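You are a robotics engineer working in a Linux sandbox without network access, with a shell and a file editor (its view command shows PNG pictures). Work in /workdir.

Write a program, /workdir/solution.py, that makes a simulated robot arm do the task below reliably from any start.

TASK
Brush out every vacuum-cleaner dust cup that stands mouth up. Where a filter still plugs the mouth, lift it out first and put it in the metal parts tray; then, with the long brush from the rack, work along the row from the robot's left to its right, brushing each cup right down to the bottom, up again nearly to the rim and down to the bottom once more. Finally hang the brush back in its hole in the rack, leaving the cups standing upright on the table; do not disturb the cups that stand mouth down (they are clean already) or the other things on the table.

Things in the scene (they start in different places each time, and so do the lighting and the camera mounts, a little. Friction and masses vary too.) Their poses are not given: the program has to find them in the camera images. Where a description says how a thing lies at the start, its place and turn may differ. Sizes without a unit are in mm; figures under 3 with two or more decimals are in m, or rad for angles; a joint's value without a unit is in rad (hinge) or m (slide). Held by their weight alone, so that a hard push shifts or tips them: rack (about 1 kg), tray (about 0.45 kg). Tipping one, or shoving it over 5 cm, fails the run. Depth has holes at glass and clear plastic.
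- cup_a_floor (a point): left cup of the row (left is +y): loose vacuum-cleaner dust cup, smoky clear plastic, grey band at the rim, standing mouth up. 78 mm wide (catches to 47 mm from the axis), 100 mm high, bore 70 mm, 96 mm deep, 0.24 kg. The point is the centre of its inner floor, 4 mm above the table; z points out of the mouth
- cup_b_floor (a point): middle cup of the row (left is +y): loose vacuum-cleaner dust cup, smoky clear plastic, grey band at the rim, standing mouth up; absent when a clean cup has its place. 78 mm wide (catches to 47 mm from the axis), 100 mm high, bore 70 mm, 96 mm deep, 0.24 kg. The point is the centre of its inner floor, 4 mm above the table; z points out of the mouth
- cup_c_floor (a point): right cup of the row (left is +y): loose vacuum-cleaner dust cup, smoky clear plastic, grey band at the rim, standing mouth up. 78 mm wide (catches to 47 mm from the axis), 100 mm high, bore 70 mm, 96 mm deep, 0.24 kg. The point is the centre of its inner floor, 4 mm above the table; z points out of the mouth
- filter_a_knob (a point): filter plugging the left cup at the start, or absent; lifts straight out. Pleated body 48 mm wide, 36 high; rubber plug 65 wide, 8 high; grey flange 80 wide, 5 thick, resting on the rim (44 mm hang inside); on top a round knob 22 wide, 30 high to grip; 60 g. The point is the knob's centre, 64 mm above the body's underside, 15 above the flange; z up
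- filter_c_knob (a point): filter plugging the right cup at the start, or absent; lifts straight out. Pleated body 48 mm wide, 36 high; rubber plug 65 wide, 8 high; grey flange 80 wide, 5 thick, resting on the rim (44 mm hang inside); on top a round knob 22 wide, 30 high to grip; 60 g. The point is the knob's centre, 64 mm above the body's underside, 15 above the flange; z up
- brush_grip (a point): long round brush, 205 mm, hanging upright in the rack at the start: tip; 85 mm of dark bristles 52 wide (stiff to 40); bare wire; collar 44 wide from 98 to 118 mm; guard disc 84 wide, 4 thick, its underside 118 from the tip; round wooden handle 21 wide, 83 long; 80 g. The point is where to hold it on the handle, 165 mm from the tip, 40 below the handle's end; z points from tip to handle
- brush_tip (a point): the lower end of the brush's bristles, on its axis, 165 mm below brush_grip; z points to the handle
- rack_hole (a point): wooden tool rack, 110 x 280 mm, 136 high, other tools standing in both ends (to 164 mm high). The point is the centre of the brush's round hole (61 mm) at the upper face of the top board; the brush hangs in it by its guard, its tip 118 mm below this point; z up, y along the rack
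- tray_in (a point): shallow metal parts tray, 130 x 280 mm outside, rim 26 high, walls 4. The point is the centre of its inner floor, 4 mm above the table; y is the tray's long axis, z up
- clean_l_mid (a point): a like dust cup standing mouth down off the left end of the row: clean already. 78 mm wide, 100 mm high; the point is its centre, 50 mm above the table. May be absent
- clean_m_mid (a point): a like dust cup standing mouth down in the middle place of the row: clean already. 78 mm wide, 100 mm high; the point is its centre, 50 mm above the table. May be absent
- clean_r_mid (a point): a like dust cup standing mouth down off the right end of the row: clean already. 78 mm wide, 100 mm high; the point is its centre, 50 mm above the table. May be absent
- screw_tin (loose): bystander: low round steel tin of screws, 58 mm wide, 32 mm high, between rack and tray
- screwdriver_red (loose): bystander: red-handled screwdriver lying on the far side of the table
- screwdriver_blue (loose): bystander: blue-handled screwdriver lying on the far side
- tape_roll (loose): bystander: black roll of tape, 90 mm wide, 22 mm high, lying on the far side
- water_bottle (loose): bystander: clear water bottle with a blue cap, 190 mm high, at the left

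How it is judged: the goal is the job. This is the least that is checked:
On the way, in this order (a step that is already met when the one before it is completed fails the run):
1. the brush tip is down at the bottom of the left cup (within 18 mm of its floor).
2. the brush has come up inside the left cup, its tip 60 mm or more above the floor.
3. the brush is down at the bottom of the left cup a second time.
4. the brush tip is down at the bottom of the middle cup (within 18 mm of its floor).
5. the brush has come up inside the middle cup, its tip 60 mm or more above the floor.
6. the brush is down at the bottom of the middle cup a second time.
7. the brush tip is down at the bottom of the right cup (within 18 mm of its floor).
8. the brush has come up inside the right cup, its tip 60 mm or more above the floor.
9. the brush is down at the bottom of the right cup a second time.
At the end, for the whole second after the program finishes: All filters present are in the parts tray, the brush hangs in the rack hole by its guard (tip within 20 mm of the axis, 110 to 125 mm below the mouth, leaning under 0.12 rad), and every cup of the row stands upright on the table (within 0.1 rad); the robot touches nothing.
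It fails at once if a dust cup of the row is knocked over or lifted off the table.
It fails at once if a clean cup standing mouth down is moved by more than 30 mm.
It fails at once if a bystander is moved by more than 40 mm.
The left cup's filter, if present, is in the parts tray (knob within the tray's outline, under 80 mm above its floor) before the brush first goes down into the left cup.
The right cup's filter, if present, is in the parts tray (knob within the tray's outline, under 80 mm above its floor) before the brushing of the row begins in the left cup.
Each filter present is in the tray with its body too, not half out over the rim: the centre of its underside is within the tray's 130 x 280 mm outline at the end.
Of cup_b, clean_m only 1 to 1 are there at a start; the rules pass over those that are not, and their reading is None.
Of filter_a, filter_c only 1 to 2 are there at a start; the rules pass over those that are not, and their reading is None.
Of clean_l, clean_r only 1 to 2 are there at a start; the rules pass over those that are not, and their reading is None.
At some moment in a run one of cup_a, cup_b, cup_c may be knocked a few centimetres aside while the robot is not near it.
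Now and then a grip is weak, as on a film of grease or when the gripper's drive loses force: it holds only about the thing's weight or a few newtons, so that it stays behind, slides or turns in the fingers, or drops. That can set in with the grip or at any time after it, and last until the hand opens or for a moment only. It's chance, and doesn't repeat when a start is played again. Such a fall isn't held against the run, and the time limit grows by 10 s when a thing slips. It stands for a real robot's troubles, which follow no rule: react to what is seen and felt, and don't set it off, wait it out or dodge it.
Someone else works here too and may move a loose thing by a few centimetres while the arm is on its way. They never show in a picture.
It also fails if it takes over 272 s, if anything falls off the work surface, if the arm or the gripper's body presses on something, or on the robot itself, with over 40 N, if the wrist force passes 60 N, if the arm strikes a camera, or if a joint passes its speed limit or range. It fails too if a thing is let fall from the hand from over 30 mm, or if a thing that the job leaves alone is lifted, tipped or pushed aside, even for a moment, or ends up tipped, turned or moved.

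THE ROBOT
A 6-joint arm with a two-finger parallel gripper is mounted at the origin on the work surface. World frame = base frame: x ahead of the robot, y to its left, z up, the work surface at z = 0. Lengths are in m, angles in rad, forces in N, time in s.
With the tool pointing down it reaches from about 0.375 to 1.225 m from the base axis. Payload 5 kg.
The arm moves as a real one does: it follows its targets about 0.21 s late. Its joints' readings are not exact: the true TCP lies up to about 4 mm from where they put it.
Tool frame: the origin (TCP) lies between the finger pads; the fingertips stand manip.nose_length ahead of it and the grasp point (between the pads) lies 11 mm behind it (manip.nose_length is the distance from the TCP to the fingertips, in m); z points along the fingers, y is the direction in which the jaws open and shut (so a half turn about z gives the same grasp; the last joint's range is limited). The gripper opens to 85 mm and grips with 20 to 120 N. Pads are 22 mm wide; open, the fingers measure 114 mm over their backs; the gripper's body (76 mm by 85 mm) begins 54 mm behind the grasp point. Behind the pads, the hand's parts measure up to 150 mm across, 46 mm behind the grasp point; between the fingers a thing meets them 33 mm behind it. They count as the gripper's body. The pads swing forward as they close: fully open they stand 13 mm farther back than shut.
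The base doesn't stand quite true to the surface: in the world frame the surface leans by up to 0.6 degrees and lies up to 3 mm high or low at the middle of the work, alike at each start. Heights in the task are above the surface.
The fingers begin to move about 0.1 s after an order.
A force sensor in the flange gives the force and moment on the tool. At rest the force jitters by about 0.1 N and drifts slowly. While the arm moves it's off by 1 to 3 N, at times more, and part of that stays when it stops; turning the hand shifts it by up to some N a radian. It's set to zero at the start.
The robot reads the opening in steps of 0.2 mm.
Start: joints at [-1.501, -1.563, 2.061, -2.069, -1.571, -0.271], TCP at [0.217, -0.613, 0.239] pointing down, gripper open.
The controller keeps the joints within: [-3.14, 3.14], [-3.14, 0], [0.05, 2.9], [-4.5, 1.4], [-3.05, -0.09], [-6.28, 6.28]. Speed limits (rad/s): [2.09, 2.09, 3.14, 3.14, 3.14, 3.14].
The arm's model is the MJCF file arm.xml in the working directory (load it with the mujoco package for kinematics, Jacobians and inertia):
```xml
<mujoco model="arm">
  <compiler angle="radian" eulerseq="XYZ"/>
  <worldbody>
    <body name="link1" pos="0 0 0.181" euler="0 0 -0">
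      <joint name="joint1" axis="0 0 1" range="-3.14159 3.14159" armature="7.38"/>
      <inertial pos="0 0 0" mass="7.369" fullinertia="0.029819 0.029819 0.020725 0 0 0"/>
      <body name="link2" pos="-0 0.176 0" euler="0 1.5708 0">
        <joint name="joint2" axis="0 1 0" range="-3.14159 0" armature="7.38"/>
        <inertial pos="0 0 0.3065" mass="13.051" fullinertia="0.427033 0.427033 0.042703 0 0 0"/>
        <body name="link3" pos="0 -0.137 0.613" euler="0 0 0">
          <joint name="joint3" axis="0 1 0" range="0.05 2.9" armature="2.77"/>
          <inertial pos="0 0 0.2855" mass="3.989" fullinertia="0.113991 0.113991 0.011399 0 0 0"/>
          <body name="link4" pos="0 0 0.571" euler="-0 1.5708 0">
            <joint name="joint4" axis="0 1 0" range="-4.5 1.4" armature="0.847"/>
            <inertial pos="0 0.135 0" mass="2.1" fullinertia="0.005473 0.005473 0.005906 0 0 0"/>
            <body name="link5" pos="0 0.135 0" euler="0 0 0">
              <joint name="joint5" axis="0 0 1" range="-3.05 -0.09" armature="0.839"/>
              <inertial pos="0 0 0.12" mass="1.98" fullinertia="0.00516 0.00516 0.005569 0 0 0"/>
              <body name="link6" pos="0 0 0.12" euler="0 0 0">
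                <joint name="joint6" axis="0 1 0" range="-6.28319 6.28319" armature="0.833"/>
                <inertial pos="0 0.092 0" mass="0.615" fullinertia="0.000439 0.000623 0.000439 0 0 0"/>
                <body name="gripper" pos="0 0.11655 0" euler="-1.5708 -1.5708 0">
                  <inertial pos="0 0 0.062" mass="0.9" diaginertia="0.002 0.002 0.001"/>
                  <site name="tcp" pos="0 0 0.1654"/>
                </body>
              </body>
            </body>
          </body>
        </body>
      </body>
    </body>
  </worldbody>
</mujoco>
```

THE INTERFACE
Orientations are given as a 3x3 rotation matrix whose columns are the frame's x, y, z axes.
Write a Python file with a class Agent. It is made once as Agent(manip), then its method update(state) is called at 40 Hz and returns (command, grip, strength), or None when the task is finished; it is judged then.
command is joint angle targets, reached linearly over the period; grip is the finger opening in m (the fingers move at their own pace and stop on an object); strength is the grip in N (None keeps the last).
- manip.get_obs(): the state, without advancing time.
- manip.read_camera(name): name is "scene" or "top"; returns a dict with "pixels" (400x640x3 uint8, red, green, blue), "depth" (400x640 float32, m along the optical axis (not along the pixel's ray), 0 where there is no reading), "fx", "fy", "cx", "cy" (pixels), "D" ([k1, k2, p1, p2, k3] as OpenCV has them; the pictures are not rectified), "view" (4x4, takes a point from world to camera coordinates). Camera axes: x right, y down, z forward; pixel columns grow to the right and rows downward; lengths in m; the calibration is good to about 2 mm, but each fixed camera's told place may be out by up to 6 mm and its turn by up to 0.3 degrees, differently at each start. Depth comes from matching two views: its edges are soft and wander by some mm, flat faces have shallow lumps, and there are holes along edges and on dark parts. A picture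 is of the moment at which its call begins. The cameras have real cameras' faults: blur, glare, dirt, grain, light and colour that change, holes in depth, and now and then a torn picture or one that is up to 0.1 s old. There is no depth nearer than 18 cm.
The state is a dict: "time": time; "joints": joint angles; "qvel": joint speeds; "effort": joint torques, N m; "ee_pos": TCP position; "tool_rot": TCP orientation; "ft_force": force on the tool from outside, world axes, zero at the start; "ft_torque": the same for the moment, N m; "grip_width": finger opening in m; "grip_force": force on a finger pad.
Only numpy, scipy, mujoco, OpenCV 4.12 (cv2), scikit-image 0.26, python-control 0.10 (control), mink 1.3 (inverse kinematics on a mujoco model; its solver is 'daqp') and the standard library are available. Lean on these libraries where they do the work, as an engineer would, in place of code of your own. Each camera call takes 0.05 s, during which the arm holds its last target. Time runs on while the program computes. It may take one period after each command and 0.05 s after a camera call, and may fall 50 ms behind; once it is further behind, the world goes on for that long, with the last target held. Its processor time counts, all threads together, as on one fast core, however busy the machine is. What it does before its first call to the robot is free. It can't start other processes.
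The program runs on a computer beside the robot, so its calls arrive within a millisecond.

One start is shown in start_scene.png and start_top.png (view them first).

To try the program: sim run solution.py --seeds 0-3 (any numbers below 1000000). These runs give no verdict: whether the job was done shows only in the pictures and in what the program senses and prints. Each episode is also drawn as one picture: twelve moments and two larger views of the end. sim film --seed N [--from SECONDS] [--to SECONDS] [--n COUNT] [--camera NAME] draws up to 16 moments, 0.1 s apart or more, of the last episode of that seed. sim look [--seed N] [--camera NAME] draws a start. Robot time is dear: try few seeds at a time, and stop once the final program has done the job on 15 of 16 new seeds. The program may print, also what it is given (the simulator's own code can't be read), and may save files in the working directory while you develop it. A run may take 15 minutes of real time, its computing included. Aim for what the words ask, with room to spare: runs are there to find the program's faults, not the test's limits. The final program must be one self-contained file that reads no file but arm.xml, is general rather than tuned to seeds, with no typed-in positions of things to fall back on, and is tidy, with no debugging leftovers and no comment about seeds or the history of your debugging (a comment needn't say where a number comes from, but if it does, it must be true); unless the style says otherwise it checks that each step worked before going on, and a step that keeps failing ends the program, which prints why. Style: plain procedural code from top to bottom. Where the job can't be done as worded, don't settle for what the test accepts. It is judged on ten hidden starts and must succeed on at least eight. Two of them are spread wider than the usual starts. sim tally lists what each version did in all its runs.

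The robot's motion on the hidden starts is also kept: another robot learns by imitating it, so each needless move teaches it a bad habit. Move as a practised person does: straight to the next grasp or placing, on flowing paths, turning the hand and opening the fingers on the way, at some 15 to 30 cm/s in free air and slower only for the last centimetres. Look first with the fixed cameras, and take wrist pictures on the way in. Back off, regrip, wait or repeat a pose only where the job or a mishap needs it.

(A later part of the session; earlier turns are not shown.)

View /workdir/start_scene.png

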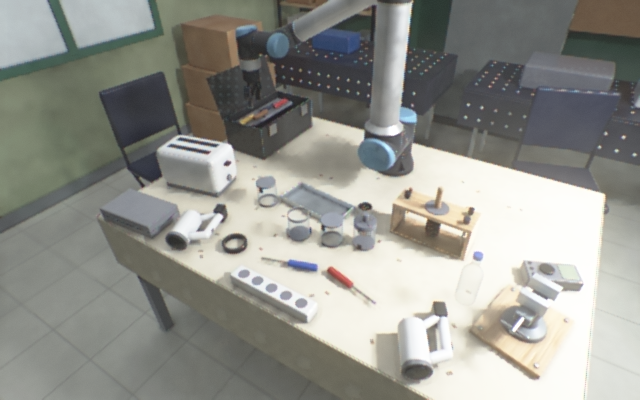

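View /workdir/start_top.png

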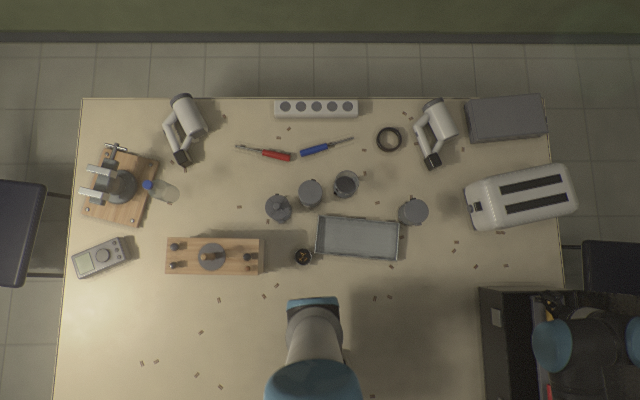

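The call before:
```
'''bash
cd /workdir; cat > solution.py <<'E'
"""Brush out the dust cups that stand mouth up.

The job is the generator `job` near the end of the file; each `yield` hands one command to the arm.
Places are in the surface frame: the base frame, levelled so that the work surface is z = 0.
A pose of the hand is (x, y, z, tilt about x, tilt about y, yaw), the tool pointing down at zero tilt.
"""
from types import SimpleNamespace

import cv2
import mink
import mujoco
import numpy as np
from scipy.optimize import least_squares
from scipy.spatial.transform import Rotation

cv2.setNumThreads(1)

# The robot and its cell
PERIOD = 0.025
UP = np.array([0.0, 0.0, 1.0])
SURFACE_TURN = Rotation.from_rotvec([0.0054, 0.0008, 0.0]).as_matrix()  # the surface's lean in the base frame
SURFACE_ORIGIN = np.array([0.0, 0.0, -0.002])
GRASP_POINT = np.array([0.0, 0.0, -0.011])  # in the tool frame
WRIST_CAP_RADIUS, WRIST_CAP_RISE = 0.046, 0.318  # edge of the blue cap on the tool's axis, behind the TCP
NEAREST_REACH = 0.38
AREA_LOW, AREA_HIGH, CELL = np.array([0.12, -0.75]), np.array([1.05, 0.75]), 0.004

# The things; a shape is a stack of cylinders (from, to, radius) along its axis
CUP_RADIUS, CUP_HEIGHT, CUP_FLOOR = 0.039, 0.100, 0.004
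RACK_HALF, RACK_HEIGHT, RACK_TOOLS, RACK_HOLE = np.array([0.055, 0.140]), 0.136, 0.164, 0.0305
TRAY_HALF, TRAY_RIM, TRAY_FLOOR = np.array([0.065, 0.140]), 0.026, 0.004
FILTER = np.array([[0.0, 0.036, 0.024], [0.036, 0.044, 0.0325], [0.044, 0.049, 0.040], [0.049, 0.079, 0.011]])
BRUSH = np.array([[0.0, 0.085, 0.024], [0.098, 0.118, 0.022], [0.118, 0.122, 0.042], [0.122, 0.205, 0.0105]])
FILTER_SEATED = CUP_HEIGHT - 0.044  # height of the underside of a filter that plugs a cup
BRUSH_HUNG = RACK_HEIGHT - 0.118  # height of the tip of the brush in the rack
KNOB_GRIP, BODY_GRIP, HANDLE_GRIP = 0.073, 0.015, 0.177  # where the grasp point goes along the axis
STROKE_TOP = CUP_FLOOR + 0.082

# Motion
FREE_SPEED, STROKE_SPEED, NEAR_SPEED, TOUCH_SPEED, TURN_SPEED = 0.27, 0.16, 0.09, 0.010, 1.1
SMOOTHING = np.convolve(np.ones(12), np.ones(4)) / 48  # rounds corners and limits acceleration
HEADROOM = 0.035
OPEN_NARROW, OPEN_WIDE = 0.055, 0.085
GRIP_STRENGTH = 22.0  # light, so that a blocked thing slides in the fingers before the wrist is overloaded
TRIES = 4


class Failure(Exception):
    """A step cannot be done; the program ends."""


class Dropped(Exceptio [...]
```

    columns, rows = cells_of(points).astype(int).T
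    np.maximum.at(clutter, (rows, columns), points[:, 2])
    return cv2.dilate(clutter, np.ones((3, 3), np.uint8))


def survey(bot):
    """Find everything while the arm is still out of the way. The top camera sets the places."""
    views = []
    for name in ("top", "scene"):
        shots = [bot.manip.read_camera(name) for _ in range(3)]
        views.append(make_view(make_camera(name, shots), shots))
    top, scene = views
    world = SimpleNamespace(cameras={"top": top.camera, "scene": scene.camera}, rack=find_rack(top),
                            tray=find_tray(top), cups=find_cups(top, scene), brush_in_rack=True, stowed=[], strays=[],
                            clutter=np.zeros(map_places(0).shape[:2], np.float32))
    world.rack.yaw = best_yaw(world, world.rack, top, world.rack.xy)[2]
    world.tray.xy, _, world.tray.yaw = best_yaw(world, world.tray, top, world.tray.xy)
    world.clutter = map_clutter(world, top, bot.pose)

    # Bring the scene camera into line with the top one, and note how each sees each thing.
    scene.camera.position += at(world.rack.xy - best_place(guard_scorer(scene), world.rack.xy, 0.024)[0], 0)
    cup_bias = np.median([best_place(cup_scorer(scene, cup.kind), cup.xy, 0.016)[0] - cup.xy for cup in world.cups], 0)
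    for cup in world.cups:
        cup.bias = {"top": np.zeros(2), "scene": cup_bias}
    for thing in (world.rack, world.tray):
        thing.bias = {view.camera.name: best_place(scorer_for(world, thing, view, thing.yaw), thing.xy, 0.008)[0]
                      - thing.xy for view in views}
    for thing in (world.rack, world.tray, *world.cups):
        thing.clear = {view.camera.name: 0.85 * best_place(scorer_for(world, thing, view, thing.yaw),
                                                           thing.xy + thing.bias[view.camera.name], 0.003)[1]
                       for view in views}
    # With the jaws along the scene camera's line of sight, that camera sees any slide or turn between them.
    sight = scene.camera.position[:2] - np.mean([cup.xy for cup in world.cups], axis=0)
    world.yaw = np.arctan2(sight[1], sight[0]) - np.pi / 2
    return world


# ---------------------------------------------------------------- seeing the hand and what it holds

def align_hand(bot, top, pose):
    """Learn from the wrist's blue cap where the top camera sees the hand."""
    centre = pose[:3] - WRIST_CAP_RISE * rotation_of(pose)[:, 2]

    def score(xy, shifts):
        ring, tangents = circle(WRIST_CAP_RADIUS, centre[2])
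        return np.tanh(colour_steps(top, *straddle(top, ring + at(xy, 0), tangents, shifts))[1] / 0.3).mean(1)

    xy, value = best_place(score, centre[:2], 0.016)
    if value > 0.35:
        bot.sightings.append(bot.offset + at(xy - centre[:2], 0))
    if len(bot.sightings) >= 3:
        bot.offset = np.median(bot.sightings, axis=0)


def in_fingers(grips):
    """Origin, axis and sideways direction in the tool frame, for grips (length, lean, offset) between the pads."""
    length, lean, offset = np.moveaxis(np.asarray(grips)[..., None], -2, 0)
    axis = np.concatenate([np.sin(lean), 0 * lean, -np.cos(lean)], -1)
    side = np.concatenate([np.cos(lean), 0 * lean, np.sin(lean)], -1)
    return GRASP_POINT + offset * side - length * axis, axis, side


def see_brush_grip(scene, pose, grip):
    """How the brush sits between the pads, if that differs clearly from `grip`; else None."""
    rotation = rotation_of(pose)
    jaw = rotation[:, 1] * np.sign(rotation[:, 1] @ (scene.camera.position - pose[:3]))
    # Points as (along the axis, sideways, along the jaws towards the camera)
    bristles = np.linspace(0.012, 0.07, 8)
    arc = np.linspace(-1.9, 1.9, 16)
    front = np.c_[0 * arc, np.sin(arc), np.cos(arc)]
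    faces = np.vstack([grid_of(bristles, [-0.011, 0.011], [0.021]), 0.031 * front + [0.122, 0, 0]])
    sides = grid_of(bristles, [-1, 1], [0])
    outline = np.vstack([sides * [1, 0.0245, 1], 0.042 * front + [0.12, 0, 0], 0.022 * front[4:-4]])
    outward = np.vstack([sides * [0, 1, 0], front, front[4:-4]]) * 0.0045
    dark = np.arange(len(outline)) // len(sides) != 1

    def score(grips):
        origin, axis, side = (each @ rotation.T for each in in_fingers(grips))
        frames = np.stack([axis, side, np.broadcast_to(jaw, axis.shape)], 1)
        faces_at, inner, outer = (local @ frames + (origin + pose[:3])[:, None]
                                  for local in (faces, outline - outward, outline + outward))
        brighter = colour_steps(scene, project(scene.camera, inner), project(scene.camera, outer))[0]
        edges = np.tanh(np.where(dark, brighter, abs(brighter)) / 0.5)
        return edges.mean(1) + 0.6 * depth_agreement(scene, faces_at).mean(1)

    stay = score(grip + grid_of(span(0.004, 0.002), span(0.02, 0.01), span(0.003, 0.003))).max()
    best = grip
    for lines in ((np.arange(HANDLE_GRIP - 0.024, 0.226, 0.004) - grip[0], span(0.42, 0.03), [0.0]),
                  (span(0.004, 0.001), span(0.04, 0.01), span(0.006, 0.002))):
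        grips = best + grid_of(*lines)
        values = score(grips)
        best = grips[values.argmax()]
    return best if values.max() > max(stay + 0.12, 0.5) else None


def find_fallen(world, views, shape, near):
    """Origin and axis of a shape that lies on the table where nothing lay before, or None."""
    heights = cv2.dilate(height_map(world), np.ones((7, 7), np.uint8))
    points = np.vstack([points_of(view) for view in views])
    points = points[(points[:, 2] > 0.014) & (points[:, 2] < 0.26) & (gap(points[:, :2], near[:2]) < 0.5)
                    & (gap(points[:, :2], 0) > 0.28)]
    columns, rows = cells_of(points).astype(int).T
    new = points[:, 2] > heights[rows, columns] + 0.012
    points, rows, columns = points[new], rows[new], columns[new]
    if len(points) < 60:
        return None
    counts = np.zeros(heights.shape, np.float32)
    np.add.at(counts, (rows, columns), 1)
    labels = cv2.connectedComponents(grown(blur(counts, 1.5) > 0.4, 3).astype(np.uint8))[1][rows, columns]
    fits = []
    for label in np.argsort(-np.bincount(labels)[1:])[:2] + 1:
        if (labels == label).sum() >= 60:
            fits.append(fit_shape(views, shape, points[labels == label]))
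    value, origin, axis = max(fits, key=lambda fit: fit[0], default=(0, None, None))
    return (origin, axis) if value > 0.25 else None


def fit_shape(views, shape, points):
    """Score, origin and axis of the pose of a shape that best explains the points and the depth pictures."""
    points = points[np.linspace(0, len(points) - 1, 250).astype(int)]
    middle = shape[-1, 1] / 2

    def placed(x):
        return x[:3] - middle * unit(x[3:]), unit(x[3:])

    def misfit(x):
        sunk = 10 * min(lowest_of(shape, *placed(x)), 0.0)
        return np.r_[distance_to(shape, *placed(x), points), sunk, 0.01 * (np.linalg.norm(x[3:]) - 1)]

    fits = []
    for axis in [UP] + [unit(level + rise * UP) for level in circle(1.0, count=8)[0] for rise in (-0.5, 0.2, 1.5)]:
        start = np.r_[points.mean(0) - 0.012 * UP, axis]
        x = least_squares(misfit, start, loss="cauchy", f_scale=0.004, x_scale=[0.05] * 3 + [1] * 3, max_nfev=20).x
        surface, normals = surface_of(shape, *placed(x))
        bare = distance_to(shape, *placed(x), surface + 0.003 * normals) > 0.002
        seen = [depth_agreement(view, surface[bare & (np.sum(normals * unit(view.camera.position - surface), 1) > 0.3)])
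                for view in views]
        explained = np.exp(-(distance_to(shape, *placed(x), points) / 0.006) ** 2).mean()
        fits.append((0.5 * (explained + np.concatenate(seen).mean()), *placed(x)))
    return max(fits, key=lambda fit: fit[0])


# ---------------------------------------------------------------- moving the arm
# A lead pose runs along the route, a list of (pose, speed); the arm is sent its smoothed trail.

def take_state(bot, state):
    bot.state, bot.time = state, state["time"]
    position = SURFACE_TURN.T @ (state["ee_pos"] - SURFACE_ORIGIN) + bot.offset
    bot.pose = pose_of(position, SURFACE_TURN.T @ state["tool_rot"], bot.lead[5])
    bot.pushes = bot.pushes[-15:] + [state["ft_force"][2]]


def halt(bot, rise=0.0):
    bot.route, bot.lead = [], raised(bot.pose, rise)
    bot.trail = [bot.lead - np.r_[bot.offset, 0, 0, 0]] * len(SMOOTHING)


def advance_lead(bot):
    left = PERIOD
    while bot.route and left > 0:
        goal, speed = bot.route[0]
        needed = max(gap(goal[:3], bot.lead[:3]) / speed, gap(goal[3:], bot.lead[3:]) / TURN_SPEED)
        if needed <= left:
            bot.lead, bot.route = goal, bot.route[1:]
        else:
            bot.lead = bot.lead + (goal - bot.lead) * left / needed
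        left -= needed
    bot.trail = bot.trail[1:] + [bot.lead - np.r_[bot.offset, 0, 0, 0]]


def tick(bot, ahead=0.0):
    """Send one command and take in the next state."""
    bot.clock = max(bot.clock, bot.time - 4 * PERIOD)
    while bot.clock < bot.time + ahead - PERIOD / 2:
        advance_lead(bot)
        bot.clock += PERIOD
    pose = SMOOTHING @ bot.trail
    bot.task.set_target(mink.SE3.from_rotation_and_translation(
        mink.SO3.from_matrix(SURFACE_TURN @ rotation_of(pose)), SURFACE_TURN @ pose[:3] + SURFACE_ORIGIN))
    for _ in range(2):
        bot.arm.integrate_inplace(mink.solve_ik(bot.arm, [bot.task], 1.0, "daqp", damping=1e-5), 1.0)
    take_state(bot, (yield bot.arm.q.copy(), bot.opening, GRIP_STRENGTH))
    if bot.held_width and bot.state["grip_width"] < 0.6 * bot.held_width:
        bot.held_width, bot.grip = 0.0, None
        raise Dropped


def picture(bot, world, name):
    """A view, and the hand's pose in it. The arm is led a little ahead to bridge the camera's pause."""
    yield from tick(bot, ahead=PERIOD)
    return make_view(world.cameras[name], [bot.manip.read_camera(name)]), bot.pose


def arrived(bot, tolerance):
    resting = np.ptp(bot.trail, axis=0).max() < 1e-6 and abs(bot.state["qvel"]).max() < 0.004
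    close = gap(bot.pose[:3], bot.lead[:3]) < tolerance and gap(bot.pose[3:], bot.lead[3:]) < 10 * tolerance
    return not bot.route and (close or resting)


def touched(bot):
    """Whether something has just begun to push the hand up; if so the arm stops."""
    slow = abs(bot.state["qvel"]).max() < 0.06
    if bot.pushes[-1] - np.median(bot.pushes[:-1]) < (2.5 if slow else 6.0):
        return False
    halt(bot, 0.001 if slow else 0.006)
    return True


def follow(bot, route, tolerance=None):
    """Run along a route; without a tolerance the next route follows on with no stop."""
    bot.route = route
    while bot.route or (tolerance and not arrived(bot, tolerance)):
        yield from tick(bot)


def feel(bot):
    """Finish the route, or stop where something is met and give the hand's height there."""
    while not arrived(bot, 0.001):
        yield from tick(bot)
        if touched(bot):
            return bot.pose[2]
    return None


def route_over(bot, world, goal, hang):
    """The tautest route to above the goal that keeps what hangs below the TCP clear of everything."""
    if gap(bot.lead[:2], goal[:2]) < 0.006 and gap(bot.lead[3:], goal[3:]) < 0.05:
        return []
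    count = int(gap(bot.lead[:2], goal[:2]) / 0.02) + 3
    poses = np.linspace(bot.lead, goal, count)
    poses[1:-1, :2] *= np.maximum(1, NEAREST_REACH / gap(poses[1:-1, :2], 0))[:, None]
    heights = height_map(world)
    needed = np.maximum(highest_near(heights, poses, 0.055) + hang, highest_near(heights, poses, 0.1) - 0.05) + HEADROOM
    needed[[0, -1]] = np.maximum(needed[[0, -1]], poses[[0, -1], 2])
    index = 0
    poses[0, 2] = needed[0]
    while index < count - 1:
        slopes = (needed[index + 1:] - needed[index]) / np.arange(1, count - index)
        steps = slopes.argmax() + 1
        poses[index:index + steps + 1, 2] = np.linspace(needed[index], needed[index + steps], steps + 1)
        index += steps
    return [(poses[0], STROKE_SPEED)] + [(pose, FREE_SPEED) for pose in poses[1:]]


def watch(bot, world, target, name):
    """One look on the way; tells whether the target, or the brush in the fingers, has moved."""
    view, pose = yield from picture(bot, world, name)
    cups = [cup for cup in world.cups if cup.kind != "clean" and cup is not target]
    changed = target is not None and track(world, target, view)
    if name == "top" and not bot.held_width:
        align_hand(bot, view, pose)
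    yield from tick(bot)
    for cup in cups:
        if gap(cup.xy, pose[:2]) > 0.06:
            track(world, cup, view)
    if name == "scene" and bot.grip is not None:
        yield from tick(bot)
        if see_brush_grip(view, pose, bot.grip) is not None:
            # A stale picture looks like a slip, so a second one has to show it too.
            grip = see_brush_grip(*(yield from picture(bot, world, name)), bot.grip)
            if grip is not None:
                bot.grip, bot.slipped, changed = grip, True, True
    return changed


def approach(bot, world, target, plan):
    """Fly to a target and start down, looking on the way and following it if it is moved.

    plan() gives the pose just clear of the target, how far the load hangs below the TCP, and the route
    onward. Returns once the hand is past that pose, with the rest of the route still to run.
    """
    changed, next_look, looks = True, bot.time + 0.5, 0
    while True:
        if changed:
            entry, hang, onward = plan()
            if gap(bot.lead[:2], entry[:2]) < 0.08 and bot.lead[2] < entry[2] < bot.pose[2] + 0.01:
                halt(bot)
            bot.route = route_over(bot, world, entry, hang) + [(entry, STROKE_SPEED)] + onward
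        changed = False
        yield from tick(bot)
        distance = gap(bot.pose[:3], entry[:3])
        if len(bot.route) <= len(onward) and (bot.pose[2] < entry[2] + 0.003 or arrived(bot, 0.002)):
            return
        if bot.time >= next_look:
            looks += 1
            name = "top" if distance > 0.06 and looks % 2 and not (bot.held_width and distance < 0.2) else "scene"
            changed = yield from watch(bot, world, target, name)
            next_look = bot.time + (0.15 if distance < 0.12 else 0.4)


def close_hand(bot, width):
    """Close the fingers; tells whether they hold a thing of about this width."""
    bot.opening, widths = 0.0, []
    while len(widths) < 9 or np.ptp(widths[-3:]) > 0.0005:
        yield from tick(bot)
        widths.append(bot.state["grip_width"])
    bot.held_width = widths[-1] if abs(widths[-1] / width - 1) < 0.3 else 0.0
    return bot.held_width > 0


def open_hand(bot, opening):
    bot.held_width, bot.grip, bot.opening = 0.0, None, opening
    enough, deadline = min(opening - 0.002, bot.state["grip_width"] + 0.016), bot.time + 1.0
    while bot.state["grip_width"] < enough and bot.time < deadline:
        yield from tick(bot)


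# ---------------------------------------------------------------- picking up what has fallen

def look_for(bot, world, shape, what):
    """Swing the arm out of the cameras' way and find a thing that has been lost: (origin, axis)."""
    near = bot.pose[:3]
    bot.opening, world.strays = OPEN_WIDE, []
    bearing = np.arctan2(near[1], near[0])
    for swing in (-0.75, -1.3, 0.9):
        aside = np.r_[turn_z(np.clip(bearing + swing, -1.25, 1.0)) @ [0.55, 0.0, 0.33], 0.0, 0.0, world.yaw]
        yield from follow(bot, [(raised(bot.lead, max(0.0, 0.28 - bot.lead[2])), STROKE_SPEED)])
        yield from follow(bot, route_over(bot, world, aside, 0.01), 0.005)
        views = [make_view(camera, [bot.manip.read_camera(name) for _ in range(3)])
                 for name, camera in world.cameras.items()]
        for thing in (world.rack, world.tray, *world.cups):
            track(world, thing, views[0])
        found = find_fallen(world, views, shape, near)
        yield from tick(bot)
        if found:
            return found
    raise Failure(f"the {what} was lost and is not to be seen")


def grasp_pose(world, point, direction, jaw):
    """The pose with the grasp point at `point`, the fingers along `direction` and the least turn of the wrist."""
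    jaw = unit(jaw - direction * (jaw @ direction))
    rotations = [np.c_[np.cross(y_axis, direction), y_axis, direction] for y_axis in (jaw, -jaw)]
    poses = [pose_of(point - rotation @ GRASP_POINT, rotation, world.yaw) for rotation in rotations]
    return min(poses, key=lambda pose: abs(pose[5] - world.yaw))


def clearest(world, poses, opening):
    """The first of the poses that leaves the hand room, or else the one that leaves it most."""
    return max(poses, key=lambda pose: min(hand_clearance(world, pose, opening), 0.008))


def pick_fallen(bot, world, shape, origin, axis, length, leans):
    """Grasp a shape `length` along its axis, the fingers leaning from the axis by one of `leans`."""
    point = origin + length * axis
    width = 2 * next(radius for low, high, radius in shape if low <= length <= high)
    opening = min(OPEN_WIDE, width + 0.04)
    if axis[2] > 0.8:
        jaws = [turn_z(world.yaw + turn)[:, 1] for turn in (0.0, 0.5, -0.5, 1.0, -1.0, 1.57)]
        poses = [grasp_pose(world, point, -axis, jaw) for jaw in jaws]
    else:
        jaw = unit(np.cross(UP, axis))
        directions = [-np.cos(lean) * axis - np.sin(lean) * np.cross(axis, jaw) for lean in leans]
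        poses = [grasp_pose(world, point, direction, jaw) for direction in directions if direction[2] < -0.5]
    poses = [pose for pose in poses if gap((pose[:3] - 0.28 * rotation_of(pose)[:, 2])[:2], 0) > 0.3]
    pose = clearest(world, poses, opening) if poses else None
    if pose is None or hand_clearance(world, pose, opening) < -0.01:
        raise Failure("a fallen thing lies where the hand cannot get at it")
    before = pose - np.r_[0.06 * rotation_of(pose)[:, 2], 0, 0, 0]
    world.strays = [origin + z * axis + radius * UP for low, high, radius in shape for z in (low, high)]
    bot.opening = opening
    yield from follow(bot, route_over(bot, world, before, 0.04) + [(before, STROKE_SPEED)])
    world.strays = []
    bot.route = [(pose, 0.04)]
    yield from feel(bot)
    if (yield from close_hand(bot, width)):
        return True
    yield from open_hand(bot, opening)
    yield from follow(bot, [(before, NEAR_SPEED)])
    return False


# ---------------------------------------------------------------- the filters

def pull_filter(bot, world, cup):
    """Take the filter in a cup by its knob and lift it clear; tells whether the fingers found it."""
    def plan():
        poses = [np.r_[cup.xy, FILTER_SEATED + KNOB_GRIP + GRASP_POINT[2], 0, 0, world.yaw + turn]
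                 for turn in (0.0, 0.5, -0.5, 1.0, -1.0, 1.57)]
        pose = clearest(world, poses, OPEN_NARROW)
        return raised(pose, 0.04), 0.008, [(pose, NEAR_SPEED)]

    bot.opening = OPEN_NARROW
    yield from approach(bot, world, cup, plan)
    if (yield from feel(bot)) is not None or not (yield from close_hand(bot, 2 * FILTER[-1, 2])):
        yield from open_hand(bot, OPEN_NARROW)
        yield from follow(bot, [(raised(bot.lead, 0.06), STROKE_SPEED)])
        return False
    cup.kind = "open"
    yield from follow(bot, [(raised(bot.lead, 0.012), 0.06)])
    return True


def stow_filter(bot, world, middle, hang, more):
    """Set the held filter down in the tray; tells whether it was felt to stand on the tray's floor.

    `middle` is the filter's middle and `hang` the depth of its lowest point, both from the TCP.
    """
    upright = gap(bot.lead[3:5], 0) < 0.05 and gap(middle, 0) < 0.003
    start = bot.lead

    def pose_at(local, yaw):
        return np.r_[in_tray(world, local) - middle, TRAY_FLOOR + hang, start[3:5], yaw]

    def effort(local):
        place = in_tray(world, local)
        return gap(place, start[:2]) + gap(place, more or world.rack.xy) + 10 * max(0, NEAREST_REACH - gap(place, 0))

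    slots = [np.array([0.0, y]) for y in span(0.07, 0.01) if abs(y) > 0.045 or not more]
    slots.sort(key=lambda local: effort(local) + 100 * sum(max(0, 0.1 - gap(local, old)) for old in world.stowed))
    slots = [local for local in slots if all(gap(local, old) > 0.095 for old in world.stowed)] or slots[:1]
    yaws = [start[5] + turn for turn in (0.0, 0.5, -0.5, 1.0, -1.0, 1.57)] if upright else [start[5]]
    opening = min(OPEN_WIDE, bot.held_width + 0.034)
    slot, yaw = choose(((local, yaw) for yaw in yaws for local in slots[::2]),
                       lambda choice: hand_clearance(world, pose_at(*choice), opening))

    def plan():
        pose = pose_at(slot, yaw)
        return raised(pose, 0.04), hang, [(raised(pose, 0.004), NEAR_SPEED), (raised(pose, -0.008), TOUCH_SPEED)]

    for _ in range(2):
        yield from approach(bot, world, world.tray, plan)
        contact = yield from feel(bot)
        on_floor = contact is not None and contact - hang < TRAY_FLOOR + 0.01
        if on_floor or contact is None:
            break
        yield from follow(bot, [(raised(bot.lead, 0.05), STROKE_SPEED)])
        if not (yield from watch(bot, world, world.tray, "scene")):
            bot.route = [(raised(bot.lead, -0.043), NEAR_SPEED), (raised(bot.lead, -0.09), TOUCH_SPEED)]
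            yield from feel(bot)
            break
    yield from open_hand(bot, opening)
    if on_floor and upright:
        world.stowed.append(slot)
    return on_floor and upright


def choose(choices, clearance):
    """The first choice that leaves the hand room, or else the one that leaves it most."""
    tried = []
    for choice in choices:
        tried.append((clearance(choice), choice))
        if tried[-1][0] > 0.008:
            break
    return max(tried, key=lambda each: each[0])[1]


def still_plugged(bot, world, cup):
    view, _ = yield from picture(bot, world, "scene")
    flange = heights_in_disc(view, cup.xy, CUP_HEIGHT + 0.005, 0.028)
    return (abs(flange - CUP_HEIGHT - 0.008) < 0.014).sum() > 60


def clear_filter(bot, world, cup, more):
    """Bring a cup's filter into the tray, wherever it gets to on the way. `more` is the next filter's place."""
    for _ in range(TRIES + 2):
        try:
            if cup.kind == "plugged":
                if (yield from pull_filter(bot, world, cup)):
                    if (yield from stow_filter(bot, world, np.zeros(2), KNOB_GRIP + GRASP_POINT[2], more)):
                        return
                continue
            origin, axis = yield from look_for(bot, world, FILTER, "filter")
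            ends = (np.array([origin, origin + 0.064 * axis]) - at(world.tray.xy, 0)) @ turn_z(world.tray.yaw)
            if (abs(ends[:, :2]) < TRAY_HALF - 0.008).all() and ends[1, 2] < 0.078 and ends[0, 2] < 0.07:
                world.stowed.append(ends[:, :2].mean(0))
                return
            length = KNOB_GRIP if axis[2] > 0.8 else BODY_GRIP
            if (yield from pick_fallen(bot, world, FILTER, origin, axis, length, (1.57, 1.9, 2.3, 2.7, 3.14))):
                middle, hang = (origin + 0.035 * axis - bot.pose[:3])[:2], bot.pose[2] - lowest_of(FILTER, origin, axis)
                yield from stow_filter(bot, world, middle, hang, more)
        except Dropped:
            print("the filter slipped from the fingers")
            bot.opening = OPEN_NARROW
            yield from follow(bot, [(raised(bot.lead, max(0.0, 0.19 - bot.lead[2])), STROKE_SPEED)], 0.01)
            if (yield from still_plugged(bot, world, cup)):
                cup.kind = "plugged"
    raise Failure("a filter could not be brought into the tray")


# ---------------------------------------------------------------- the brush

def brush_pose(bot, world, tip):
    """The hand's pose that holds the brush upright with its tip at `tip`."""
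    origin, axis, _ = in_fingers(bot.grip)
    rotations = [rotation_of(np.r_[0, 0, 0, 0, 0, world.yaw + turn]) @ turn_onto(axis, -UP).as_matrix()
                 for turn in (0.0, np.pi)]
    if abs(bot.grip[1]) > 0.5:  # a steeply leaning hand keeps its wrist away from the base
        rotations.sort(key=lambda rotation: rotation[:2, 2] @ tip[:2])
    return pose_of(tip - rotations[0] @ origin, rotations[0], world.yaw)


def tip_height(bot, hand_height):
    return hand_height + (rotation_of(bot.pose) @ in_fingers(bot.grip)[0])[2]


def lower_brush(bot, world, target, mouth, bottom):
    """Bring the brush over an opening and down to the bottom; gives the tip's height at contact, or None."""
    def plan():
        pose = brush_pose(bot, world, at(target.xy, 0))
        early, late = (0.008, 0.010) if bot.slipped else (0.003, 0.004)
        return raised(pose, mouth + 0.015), pose[2], [(raised(pose, mouth - 0.012), NEAR_SPEED),
                                                      (raised(pose, bottom + early), STROKE_SPEED),
                                                      (raised(pose, bottom - late), TOUCH_SPEED)]

    yield from approach(bot, world, target, plan)
    contact = yield from feel(bot)
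    return None if contact is None else tip_height(bot, contact)


def hangs_in_rack(bot, world):
    for _ in range(2):
        view, _ = yield from picture(bot, world, "scene")
        if best_place(guard_scorer(view), world.rack.xy, 0.012)[1] > 0.3:
            return True
    return False


def take_brush(bot, world):
    """Get the brush into the hand, handle end up between the fingers, from the rack or from where it fell."""
    def plan():
        pose = np.r_[world.rack.xy, BRUSH_HUNG + HANDLE_GRIP + GRASP_POINT[2], 0, 0, world.yaw]
        return raised(pose, 0.06), 0.008, [(pose, NEAR_SPEED)]

    for _ in range(TRIES):
        if world.brush_in_rack:
            bot.opening = OPEN_NARROW
            yield from approach(bot, world, world.rack, plan)
            if (yield from feel(bot)) is None and (yield from close_hand(bot, 2 * BRUSH[-1, 2])):
                bot.grip, bot.slipped, world.brush_in_rack = np.array([HANDLE_GRIP, 0.0, 0.0]), False, False
                return
            yield from open_hand(bot, OPEN_NARROW)
            yield from follow(bot, [(raised(bot.lead, 0.08), STROKE_SPEED)])
            world.brush_in_rack = yield from hangs_in_rack(bot, world)
            continue
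        tip, axis = yield from look_for(bot, world, BRUSH, "brush")
        if gap(tip, at(world.rack.xy, BRUSH_HUNG)) < 0.02 and axis[2] > 0.99:
            world.brush_in_rack = True
        elif (yield from pick_fallen(bot, world, BRUSH, tip, axis, HANDLE_GRIP, (0.8, 1.0, 1.2))):
            held = axis @ rotation_of(bot.pose)
            bot.grip, bot.slipped = np.array([HANDLE_GRIP, np.arctan2(held[0], -held[2]), 0.0]), True
            if axis[2] > 0.8:
                yield from follow(bot, [(bot.lead + np.r_[0.12 * axis, 0, 0, 0], NEAR_SPEED)])
                return
            # Held aslant, the brush goes to the rack to be taken afresh.
            high = raised(bot.lead, 0.42 - bot.lead[2])
            turned = np.r_[world.rack.xy, high[2], brush_pose(bot, world, at(world.rack.xy, 0))[3:]]
            yield from follow(bot, [(raised(bot.lead, 0.05), NEAR_SPEED), (high, FREE_SPEED), (turned, STROKE_SPEED)], 0.005)
            yield from watch(bot, world, world.rack, "scene")
            yield from hang_brush(bot, world)
    raise Failure("the brush could not be taken")


def regrip_brush(bot, world, cup):
    """With the brush standing on a cup's floor, let go and take it again at the right height."""
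    yield from open_hand(bot, 0.030)
    yield from follow(bot, [(np.r_[cup.xy, CUP_FLOOR + HANDLE_GRIP + GRASP_POINT[2], 0, 0, world.yaw], NEAR_SPEED)], 0.002)
    if not (yield from close_hand(bot, 2 * BRUSH[-1, 2])):
        raise Dropped
    bot.grip, bot.slipped = np.array([HANDLE_GRIP, 0.0, 0.0]), False


def brush_cup(bot, world, cup):
    """Down to the floor, up nearly to the rim and down again; tells whether all three were felt or seen."""
    contact = yield from lower_brush(bot, world, cup, CUP_HEIGHT, CUP_FLOOR)
    if contact is not None and contact > 0.06:
        print("the brush met the cup's rim")
        yield from follow(bot, [(raised(bot.lead, 0.05), STROKE_SPEED)], 0.005)
        return False
    if bot.slipped or contact is None or abs(contact - CUP_FLOOR) > 0.005:
        print("the brush has slid in the fingers and is gripped afresh")
        yield from regrip_brush(bot, world, cup)
        contact = CUP_FLOOR
    for _ in range(TRIES):
        yield from follow(bot, [(brush_pose(bot, world, at(cup.xy, STROKE_TOP)), STROKE_SPEED)], 0.025)
        yield from watch(bot, world, None, "scene")
        floor = brush_pose(bot, world, at(cup.xy, contact))
        early, late = (0.010, 0.012) if bot.slipped else (0.001, 0.004)
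        bot.route = [(raised(floor, early), STROKE_SPEED), (raised(floor, -late), TOUCH_SPEED)]
        second = yield from feel(bot)
        if not bot.slipped and second is not None and abs(second - floor[2]) < 0.005:
            return True
        print("the brush has slid in the fingers and is gripped afresh")
        yield from regrip_brush(bot, world, cup)
        contact = CUP_FLOOR
    return False


def hang_brush(bot, world):
    """Lower the brush into the rack until its guard rests, let go and rise; tells whether it hangs there."""
    contact = yield from lower_brush(bot, world, world.rack, RACK_HEIGHT, BRUSH_HUNG)
    if contact is not None and contact > BRUSH_HUNG + 0.014:
        print("the brush caught on the rack")
        yield from follow(bot, [(raised(bot.lead, RACK_HEIGHT + 0.05 - contact), STROKE_SPEED)], 0.005)
        return False
    yield from open_hand(bot, OPEN_NARROW)
    away = bot.lead - np.r_[0.08 * rotation_of(bot.lead)[:, 2], 0, 0, 0]
    yield from follow(bot, [(away, STROKE_SPEED)], 0.003)
    world.brush_in_rack = yield from hangs_in_rack(bot, world)
    return world.brush_in_rack


def with_brush(bot, world, step, what):
    """Repeat a step that needs the brush in the hand until it has worked."""
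    for _ in range(TRIES + 1):
        try:
            if not bot.held_width:
                yield from take_brush(bot, world)
            if (yield from step()):
                return
        except Dropped:
            print("the brush slipped from the fingers")
            bot.opening = OPEN_NARROW
            yield from follow(bot, [(raised(bot.lead, max(0.0, 0.27 - bot.lead[2])), STROKE_SPEED)], 0.01)
            world.brush_in_rack = yield from hangs_in_rack(bot, world)
    raise Failure(what)


# ---------------------------------------------------------------- the job

def job(bot):
    world = survey(bot)
    row = [cup for cup in world.cups if cup.kind != "clean"]

    plugged = [cup for cup in row if cup.kind == "plugged"]
    plugged.sort(key=lambda cup: gap(cup.xy, bot.pose[:2]) - gap(cup.xy, world.tray.xy))
    for cup, following in zip(plugged, plugged[1:] + [None]):
        yield from clear_filter(bot, world, cup, following and tuple(following.xy))

    for cup in row:
        yield from with_brush(bot, world, lambda: brush_cup(bot, world, cup), "a cup could not be brushed")

    yield from with_brush(bot, world, lambda: hang_brush(bot, world), "the brush could not be hung in the rack")
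    print(f"done: {len(plugged)} filter(s) in the tray, {len(row)} cups brushed, the brush hangs in the rack")


class Agent:
    def __init__(self, manip):
        self.bot = SimpleNamespace(
            manip=manip, arm=mink.Configuration(mujoco.MjModel.from_xml_path("arm.xml")),
            task=mink.FrameTask("tcp", "site", position_cost=1.0, orientation_cost=0.3),
            lead=np.zeros(6), offset=np.zeros(3), sightings=[], pushes=[], clock=0.0,
            opening=OPEN_WIDE, held_width=0.0, grip=None, slipped=False)
        self.steps = None

    def update(self, state):
        try:
            if self.steps is not None:
                return self.steps.send(state)
            self.bot.arm.update(state["joints"])
            take_state(self.bot, state)
            halt(self.bot)
            self.steps = job(self.bot)
            return next(self.steps)
        except StopIteration:
            return None
        except Failure as failure:
            print("stopped:", failure)
            return None
E
cat > dev/t8.py <<'E'
import sys;sys.path.insert(0,'/workdir')
from util import load,fs
from solution import *
import solution,time
np.set_printoptions(precision=3,suppress=True,linewidth=220)
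class M:
    def __init__(s,fr): s.fr={k:list(v) for k,v in fr.items()}
    def read_camera(s,n): return s.fr[n].pop(0)
for i in range(len(fs)):
    m=M(load(i));t=time.process_time()
    w=survey(SimpleNamespace(manip=m,pose=np.r_[.217,-.613,.24,0,0,0]));t=time.process_time()-t
    T=[w.rack,w.tray]+w.cups
    print(i,'%.2f'%t,w.rack.xy,'%.2f'%w.rack.yaw,w.tray.xy,'%.2f'%w.tray.yaw,''.join(c.kind[0] for c in w.cups),np.array([x.clear['top'] for x in T]).round(2),np.array([x.clear['scene'] for x in T]).round(2),*[(x.bias['scene']*1e3).round() for x in T[:3]],end=' ')
    V=[make_view(w.cameras[n],[m.read_camera(n)]) for n in ('top','scene')]
    bad=[];rng=np.random.default_rng(i)
    for v in V:
        for k,x in enumerate(T):
            true,yaw=x.xy.copy(),x.yaw
            if track(w,x,v): bad.append(('false',v.camera.name,k))
            for r in (.012,.02,.03,.045):
                a=rng.uniform(0,7);x.xy=true+r*np.array([np.cos(a),np.sin(a)]);x.yaw=yaw;track(w,x,v)
                e=gap(x.xy,true)
                if e>.005 and getattr(x,'kind','')!='clean': bad.append((v.camera.name[0],k,r,round(e*1e3)))
            x.xy,x.yaw=true,yaw
    print(bad)
    if i==5: cv2.imwrite('/tmp/h.png',cv2.resize(cv2.applyColorMap((height_map(w)[::-1,::-1]*1000).astype(np.uint8),cv2.COLORMAP_TURBO),None,fx=3,fy=3))
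E
cd dev; python t8.py
```

View /tmp/h.png

```text
0 0.63 [0.411 0.298] -0.12 [ 0.446 -0.205] 0.06 oopc [0.73 0.42 0.48 0.46 0.64 0.6 ] [0.67 0.36 0.5  0.25 0.55 0.48] [4. 0.] [ 7. 12.] [-2. -1.] [('s', 0, 0.012, 12), ('s', 1, 0.012, 12), ('s', 1, 0.02, 20), ('s', 1, 0.03, 30), ('s', 3, 0.012, 12), ('s', 3, 0.02, 20), ('s', 3, 0.03, 30), ('s', 3, 0.045, 45), ('s', 4, 0.012, 12)]
1 0.62 [ 0.391 -0.16 ] 0.12 [0.542 0.304] -0.03 cpcp [0.87 0.55 0.46 0.54 0.43 0.65] [0.64 0.51 0.45 0.37 0.22 0.39] [4. 3.] [7. 3.] [-6. -2.] [('s', 0, 0.012, 12), ('s', 1, 0.012, 12), ('s', 3, 0.012, 12), ('s', 3, 0.02, 20), ('s', 5, 0.012, 12)]
2 0.63 [0.406 0.122] 0.03 [ 0.413 -0.185] -0.06 oopc [0.84 0.47 0.61 0.55 0.64 0.37] [0.64 0.39 0.52 0.37 0.45 0.51] [6. 4.] [ 6. -4.] [-3. -3.] [('t', 1, 0.012, 12), ('s', 0, 0.012, 12), ('s', 1, 0.012, 12), ('s', 1, 0.02, 20), ('s', 1, 0.03, 30), ('s', 3, 0.012, 12), ('s', 4, 0.012, 12)]
3 0.62 [0.444 0.162] -0.12 [ 0.474 -0.261] -0.09 cpcpc [0.83 0.51 0.6  0.64 0.58 0.66 0.47] [0.63 0.38 0.41 0.41 0.5  0.48 0.5 ] [4. 1.] [ 5. -6.] [-4. -1.] [('s', 0, 0.012, 12), ('s', 1, 0.012, 12), ('s', 1, 0.02, 20), ('s', 1, 0.03, 30), ('s', 5, 0.012, 12)]
4 0.68 [ 0.54  -0.277] 0.03 [0.39  0.272] -0.09 cpooc [0.83 0.54 0.52 0.57 0.54 0.44 0.46] [0.59 0.36 0.56 0.59 0.52 0.28 0.26] [6. 5.] [-1. -3.] [-7. -5.] [('s', 0, 0.012, 12), ('s', 1, 0.012, 12), ('s', 1, 0.02, 20), ('s', 1, 0.03, 27)]
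5 0.70 [0.495 0.191] -0.09 [ 0.357 -0.231] -0.12 cpcp [0.85 0.59 0.56 0.66 0.55 0.57] [0.59 0.56 0.57 0.29 0.4  0.44] [5. 3.] [5. 1.] [-6. -1.] [('s', 0, 0.012, 12), ('s', 1, 0.012, 12), ('s', 3, 0.02, 20)]
6 0.72 [0.361 0.259] 0.06 [ 0.428 -0.104] -0.03 cpop [0.84 0.48 0.58 0.61 0.56 0.61] [0.65 0.38 0.56 0.36 0.44 0.49] [6. 2.] [ 2. -2.] [-6.  1.] [('t', 1, 0.02, 20), ('t', 1, 0.03, 30), ('t', 1, 0.045, 7), ('s', 0, 0.012, 12), ('s', 1, 0.012, 12), ('s', 3, 0.012, 12)]
7 0.71 [0.41 0.31] -0.03 [ 0.491 -0.264] -0.06 pcpc [0.84 0.44 0.68 0.57 0.61 0.48] [0.63 0.28 0.34 0.43 0.41 0.43] [7. 1.] [ 5. 11.] [-5. -1.] [('s', 0, 0.012, 12), ('s', 1, 0.012, 12), ('s', 1, 0.02, 20), ('s', 1, 0.03, 30), ('s', 1, 0.045, 45)]
8 0.70 [ 0.404 -0.178] -0.06 [0.443 0.273] 0.09 oopc [0.89 0.62 0.57 0.55 0.59 0.49] [0.6  0.55 0.46 0.53 0.4  0.49] [4. 4.] [ 4. -2.] [-5. -4.] [('s', 0, 0.012, 12), ('s', 0, 0.02, 20), ('s', 1, 0.012, 12)]
9 0.73 [ 0.47  -0.186] 0.06 [0.444 0.262] 0.12 cpcpc [0.84 0.43 0.34 0.52 0.59 0.66 0.52] [0.58 0.39 0.47 0.52 0.51 0.42 0.39] [5. 4.] [ 5. -1.] [-6. -3.] [('t', 1, 0.012, 12), ('s', 0, 0.012, 12), ('s', 1, 0.012, 12), ('s', 5, 0.012, 12), ('s', 5, 0.02, 20)]
10 0.69 [0.566 0.175] 0.06 [ 0.511 -0.176] -0.06 pooc [0.84 0.59 0.64 0.5  0.56 0.35] [0.66 0.39 0.34 0.46 0.51 0.54] [4. 2.] [ 3. -5.] [-5. -4.] [('s', 0, 0.012, 12), ('s', 1, 0.012, 12), ('s', 1, 0.02, 20), ('s', 3, 0.012, 12)]
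11 0.70 [ 0.413 -0.104] -0.09 [0.362 0.296] -0.09 cpopc [0.86 0.42 0.29 0.7  0.59 0.71 0.56] [0.63 0.38 0.55 0.46 0.47 0.51 0.5 ] [2. 4.] [-1.  1.] [-7. -3.] [('t', 1, 0.012, 12), ('s', 0, 0.012, 12), ('s', 1, 0.012, 12), ('s', 5, 0.012, 12)]
12 0.73 [ 0.499 -0.165] -0.09 [0.336 0.24 ] 0.03 cpcpc [0.79 0.43 0.5  0.57 0.6  0.64 0.6 ] [0.6  0.55 0.58 0.49 0.39 0.52 0.47] [6. 4.] [ 8. -1.] [-5. -3.] [('s', 0, 0.012, 12), ('s', 1, 0.012, 12), ('s', 1, 0.02, 20), ('s', 5, 0.012, 12)]
13 0.72 [0.574 0.18 ] -0.09 [ 0.5   -0.196] -0.06 cpopc [0.82 0.47 0.54 0.51 0.56 0.69 0.5 ] [0.6  0.37 0.35 0.45 0.45 0.44 0.51] [3. 1.] [6. 3.] [-5. -2.] [('t', 1, 0.012, 12), ('t', 3, 0.012, 12), ('s', 0, 0.012, 12), ('s', 1, 0.012, 12), ('s', 1, 0.02, 20), ('s', 4, 0.012, 12), ('s', 5, 0.012, 12)]
14 0.69 [ 0.453 -0.212] 0.09 [0.392 0.234] 0.06 cpop [0.84 0.54 0.57 0.6  0.55 0.66] [0.6  0.5  0.5  0.39 0.47 0.46] [6. 5.] [4. 0.] [-7. -5.] [('s', 0, 0.012, 12), ('s', 1, 0.012, 12)]
15 0.71 [ 0.536 -0.226] -0.06 [0.456 0.303] 0.03 cpcpc [0.83 0.4  0.54 0.66 0.47 0.6  0.5 ] [0.61 0.49 0.43 0.35 0.29 0.48 0.53] [3. 3.] [8. 0.] [-6. -4.] [('s', 0, 0.012, 12), ('s', 1, 0.012, 12), ('s', 3, 0.012, 12)]
16 0.68 [ 0.459 -0.092] 0.00 [0.508 0.297] -0.09 pcpc [0.85 0.47 0.58 0.47 0.68 0.6 ] [0.61 0.46 0.38 0.37 0.47 0.49] [2. 1.] [2. 2.] [-9. -3.] [('s', 0, 0.012, 12), ('s', 1, 0.012, 12)]
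17 0.72 [0.41  0.116] -0.03 [ 0.371 -0.21 ] 0.03 coopc [0.81 0.55 0.53 0.57 0.57 0.64 0.52] [0.59 0.37 0.48 0.36 0.56 0.63 0.49] [7. 4.] [3. 2.] [-3. -1.] [('s', 0, 0.012, 12), ('s', 1, 0.012, 12), ('s', 1, 0.02, 20), ('s', 1, 0.03, 30), ('s', 1, 0.045, 45)]
18 0.72 [ 0.543 -0.144] -0.09 [0.407 0.24 ] 0.00 ocpc [0.85 0.54 0.58 0.58 0.65 0.61] [0.58 0.56 0.49 0.38 0.46 0.4 ] [5. 3.] [4. 0.] [-5. -4.] [('s', 0, 0.012, 12), ('s', 0, 0.02, 20), ('s', 1, 0.012, 12), ('s', 4, 0.012, 12)]
19 0.68 [ 0.375 -0.255] 0.00 [0.459 0.081] 0.12 pooc [0.87 0.54 0.7  0.45 0.53 0.48] [0.63 0.46 0.38 0.39 0.44 0.38] [4. 4.] [4. 3.] [-6. -4.] [('t', 1, 0.012, 12), ('s', 0, 0.012, 12), ('s', 1, 0.012, 12), ('s', 1, 0.02, 20), ('s', 2, 0.012, 5), ('s', 2, 0.045, 5), ('s', 4, 0.012, 12)]
20 0.73 [0.388 0.22 ] -0.03 [ 0.44  -0.168] -0.03 cpooc [0.87 0.56 0.55 0.65 0.59 0.55 0.47] [0.64 0.54 0.5  0.57 0.54 0.54 0.57] [4. 2.] [4. 8.] [-4.  0.] [('s', 0, 0.012, 12), ('s', 1, 0.012, 12), ('s', 1, 0.02, 20), ('s', 1, 0.03, 30), ('s', 3, 0.012, 12), ('s', 5, 0.012, 12)]
21 0.70 [ 0.409 -0.191] -0.09 [0.416 0.176] 0.03 cpcpc [0.87 0.46 0.6  0.66 0.5  0.65 0.44] [0.66 0.47 0.6  0.58 0.48 0.41 0.56] [3. 3.] [3. 3.] [-4.  1.] [('s', 0, 0.012, 12), ('s', 1, 0.012, 12), ('s', 5, 0.012, 12)]
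22 0.71 [ 0.421 -0.171] -0.06 [0.436 0.24 ] -0.09 cpcp [0.83 0.47 0.65 0.52 0.57 0.61] [0.59 0.39 0.49 0.46 0.41 0.55] [5. 4.] [-1.  1.] [-9. -5.] [('s', 0, 0.012, 12), ('s', 1, 0.012, 12), ('s', 1, 0.02, 20), ('s', 3, 0.012, 12)]
23 0.72 [0.468 0.259] 0.06 [ 0.456 -0.138] 0.06 cpcoc [0.77 0.55 0.48 0.36 0.57 0.51 0.5 ] [0.66 0.39 0.3  0.17 0.47 0.53 0.48] [4. 0.] [4. 3.] [-6.  1.] [('t', 1, 0.012, 12), ('s', 0, 0.012, 12), ('s', 1, 0.012, 12), ('s', 3, 0.012, 12), ('s', 3, 0.02, 20), ('s', 3, 0.03, 30), ('s', 3, 0.045, 45), ('s', 5, 0.012, 12)]
```

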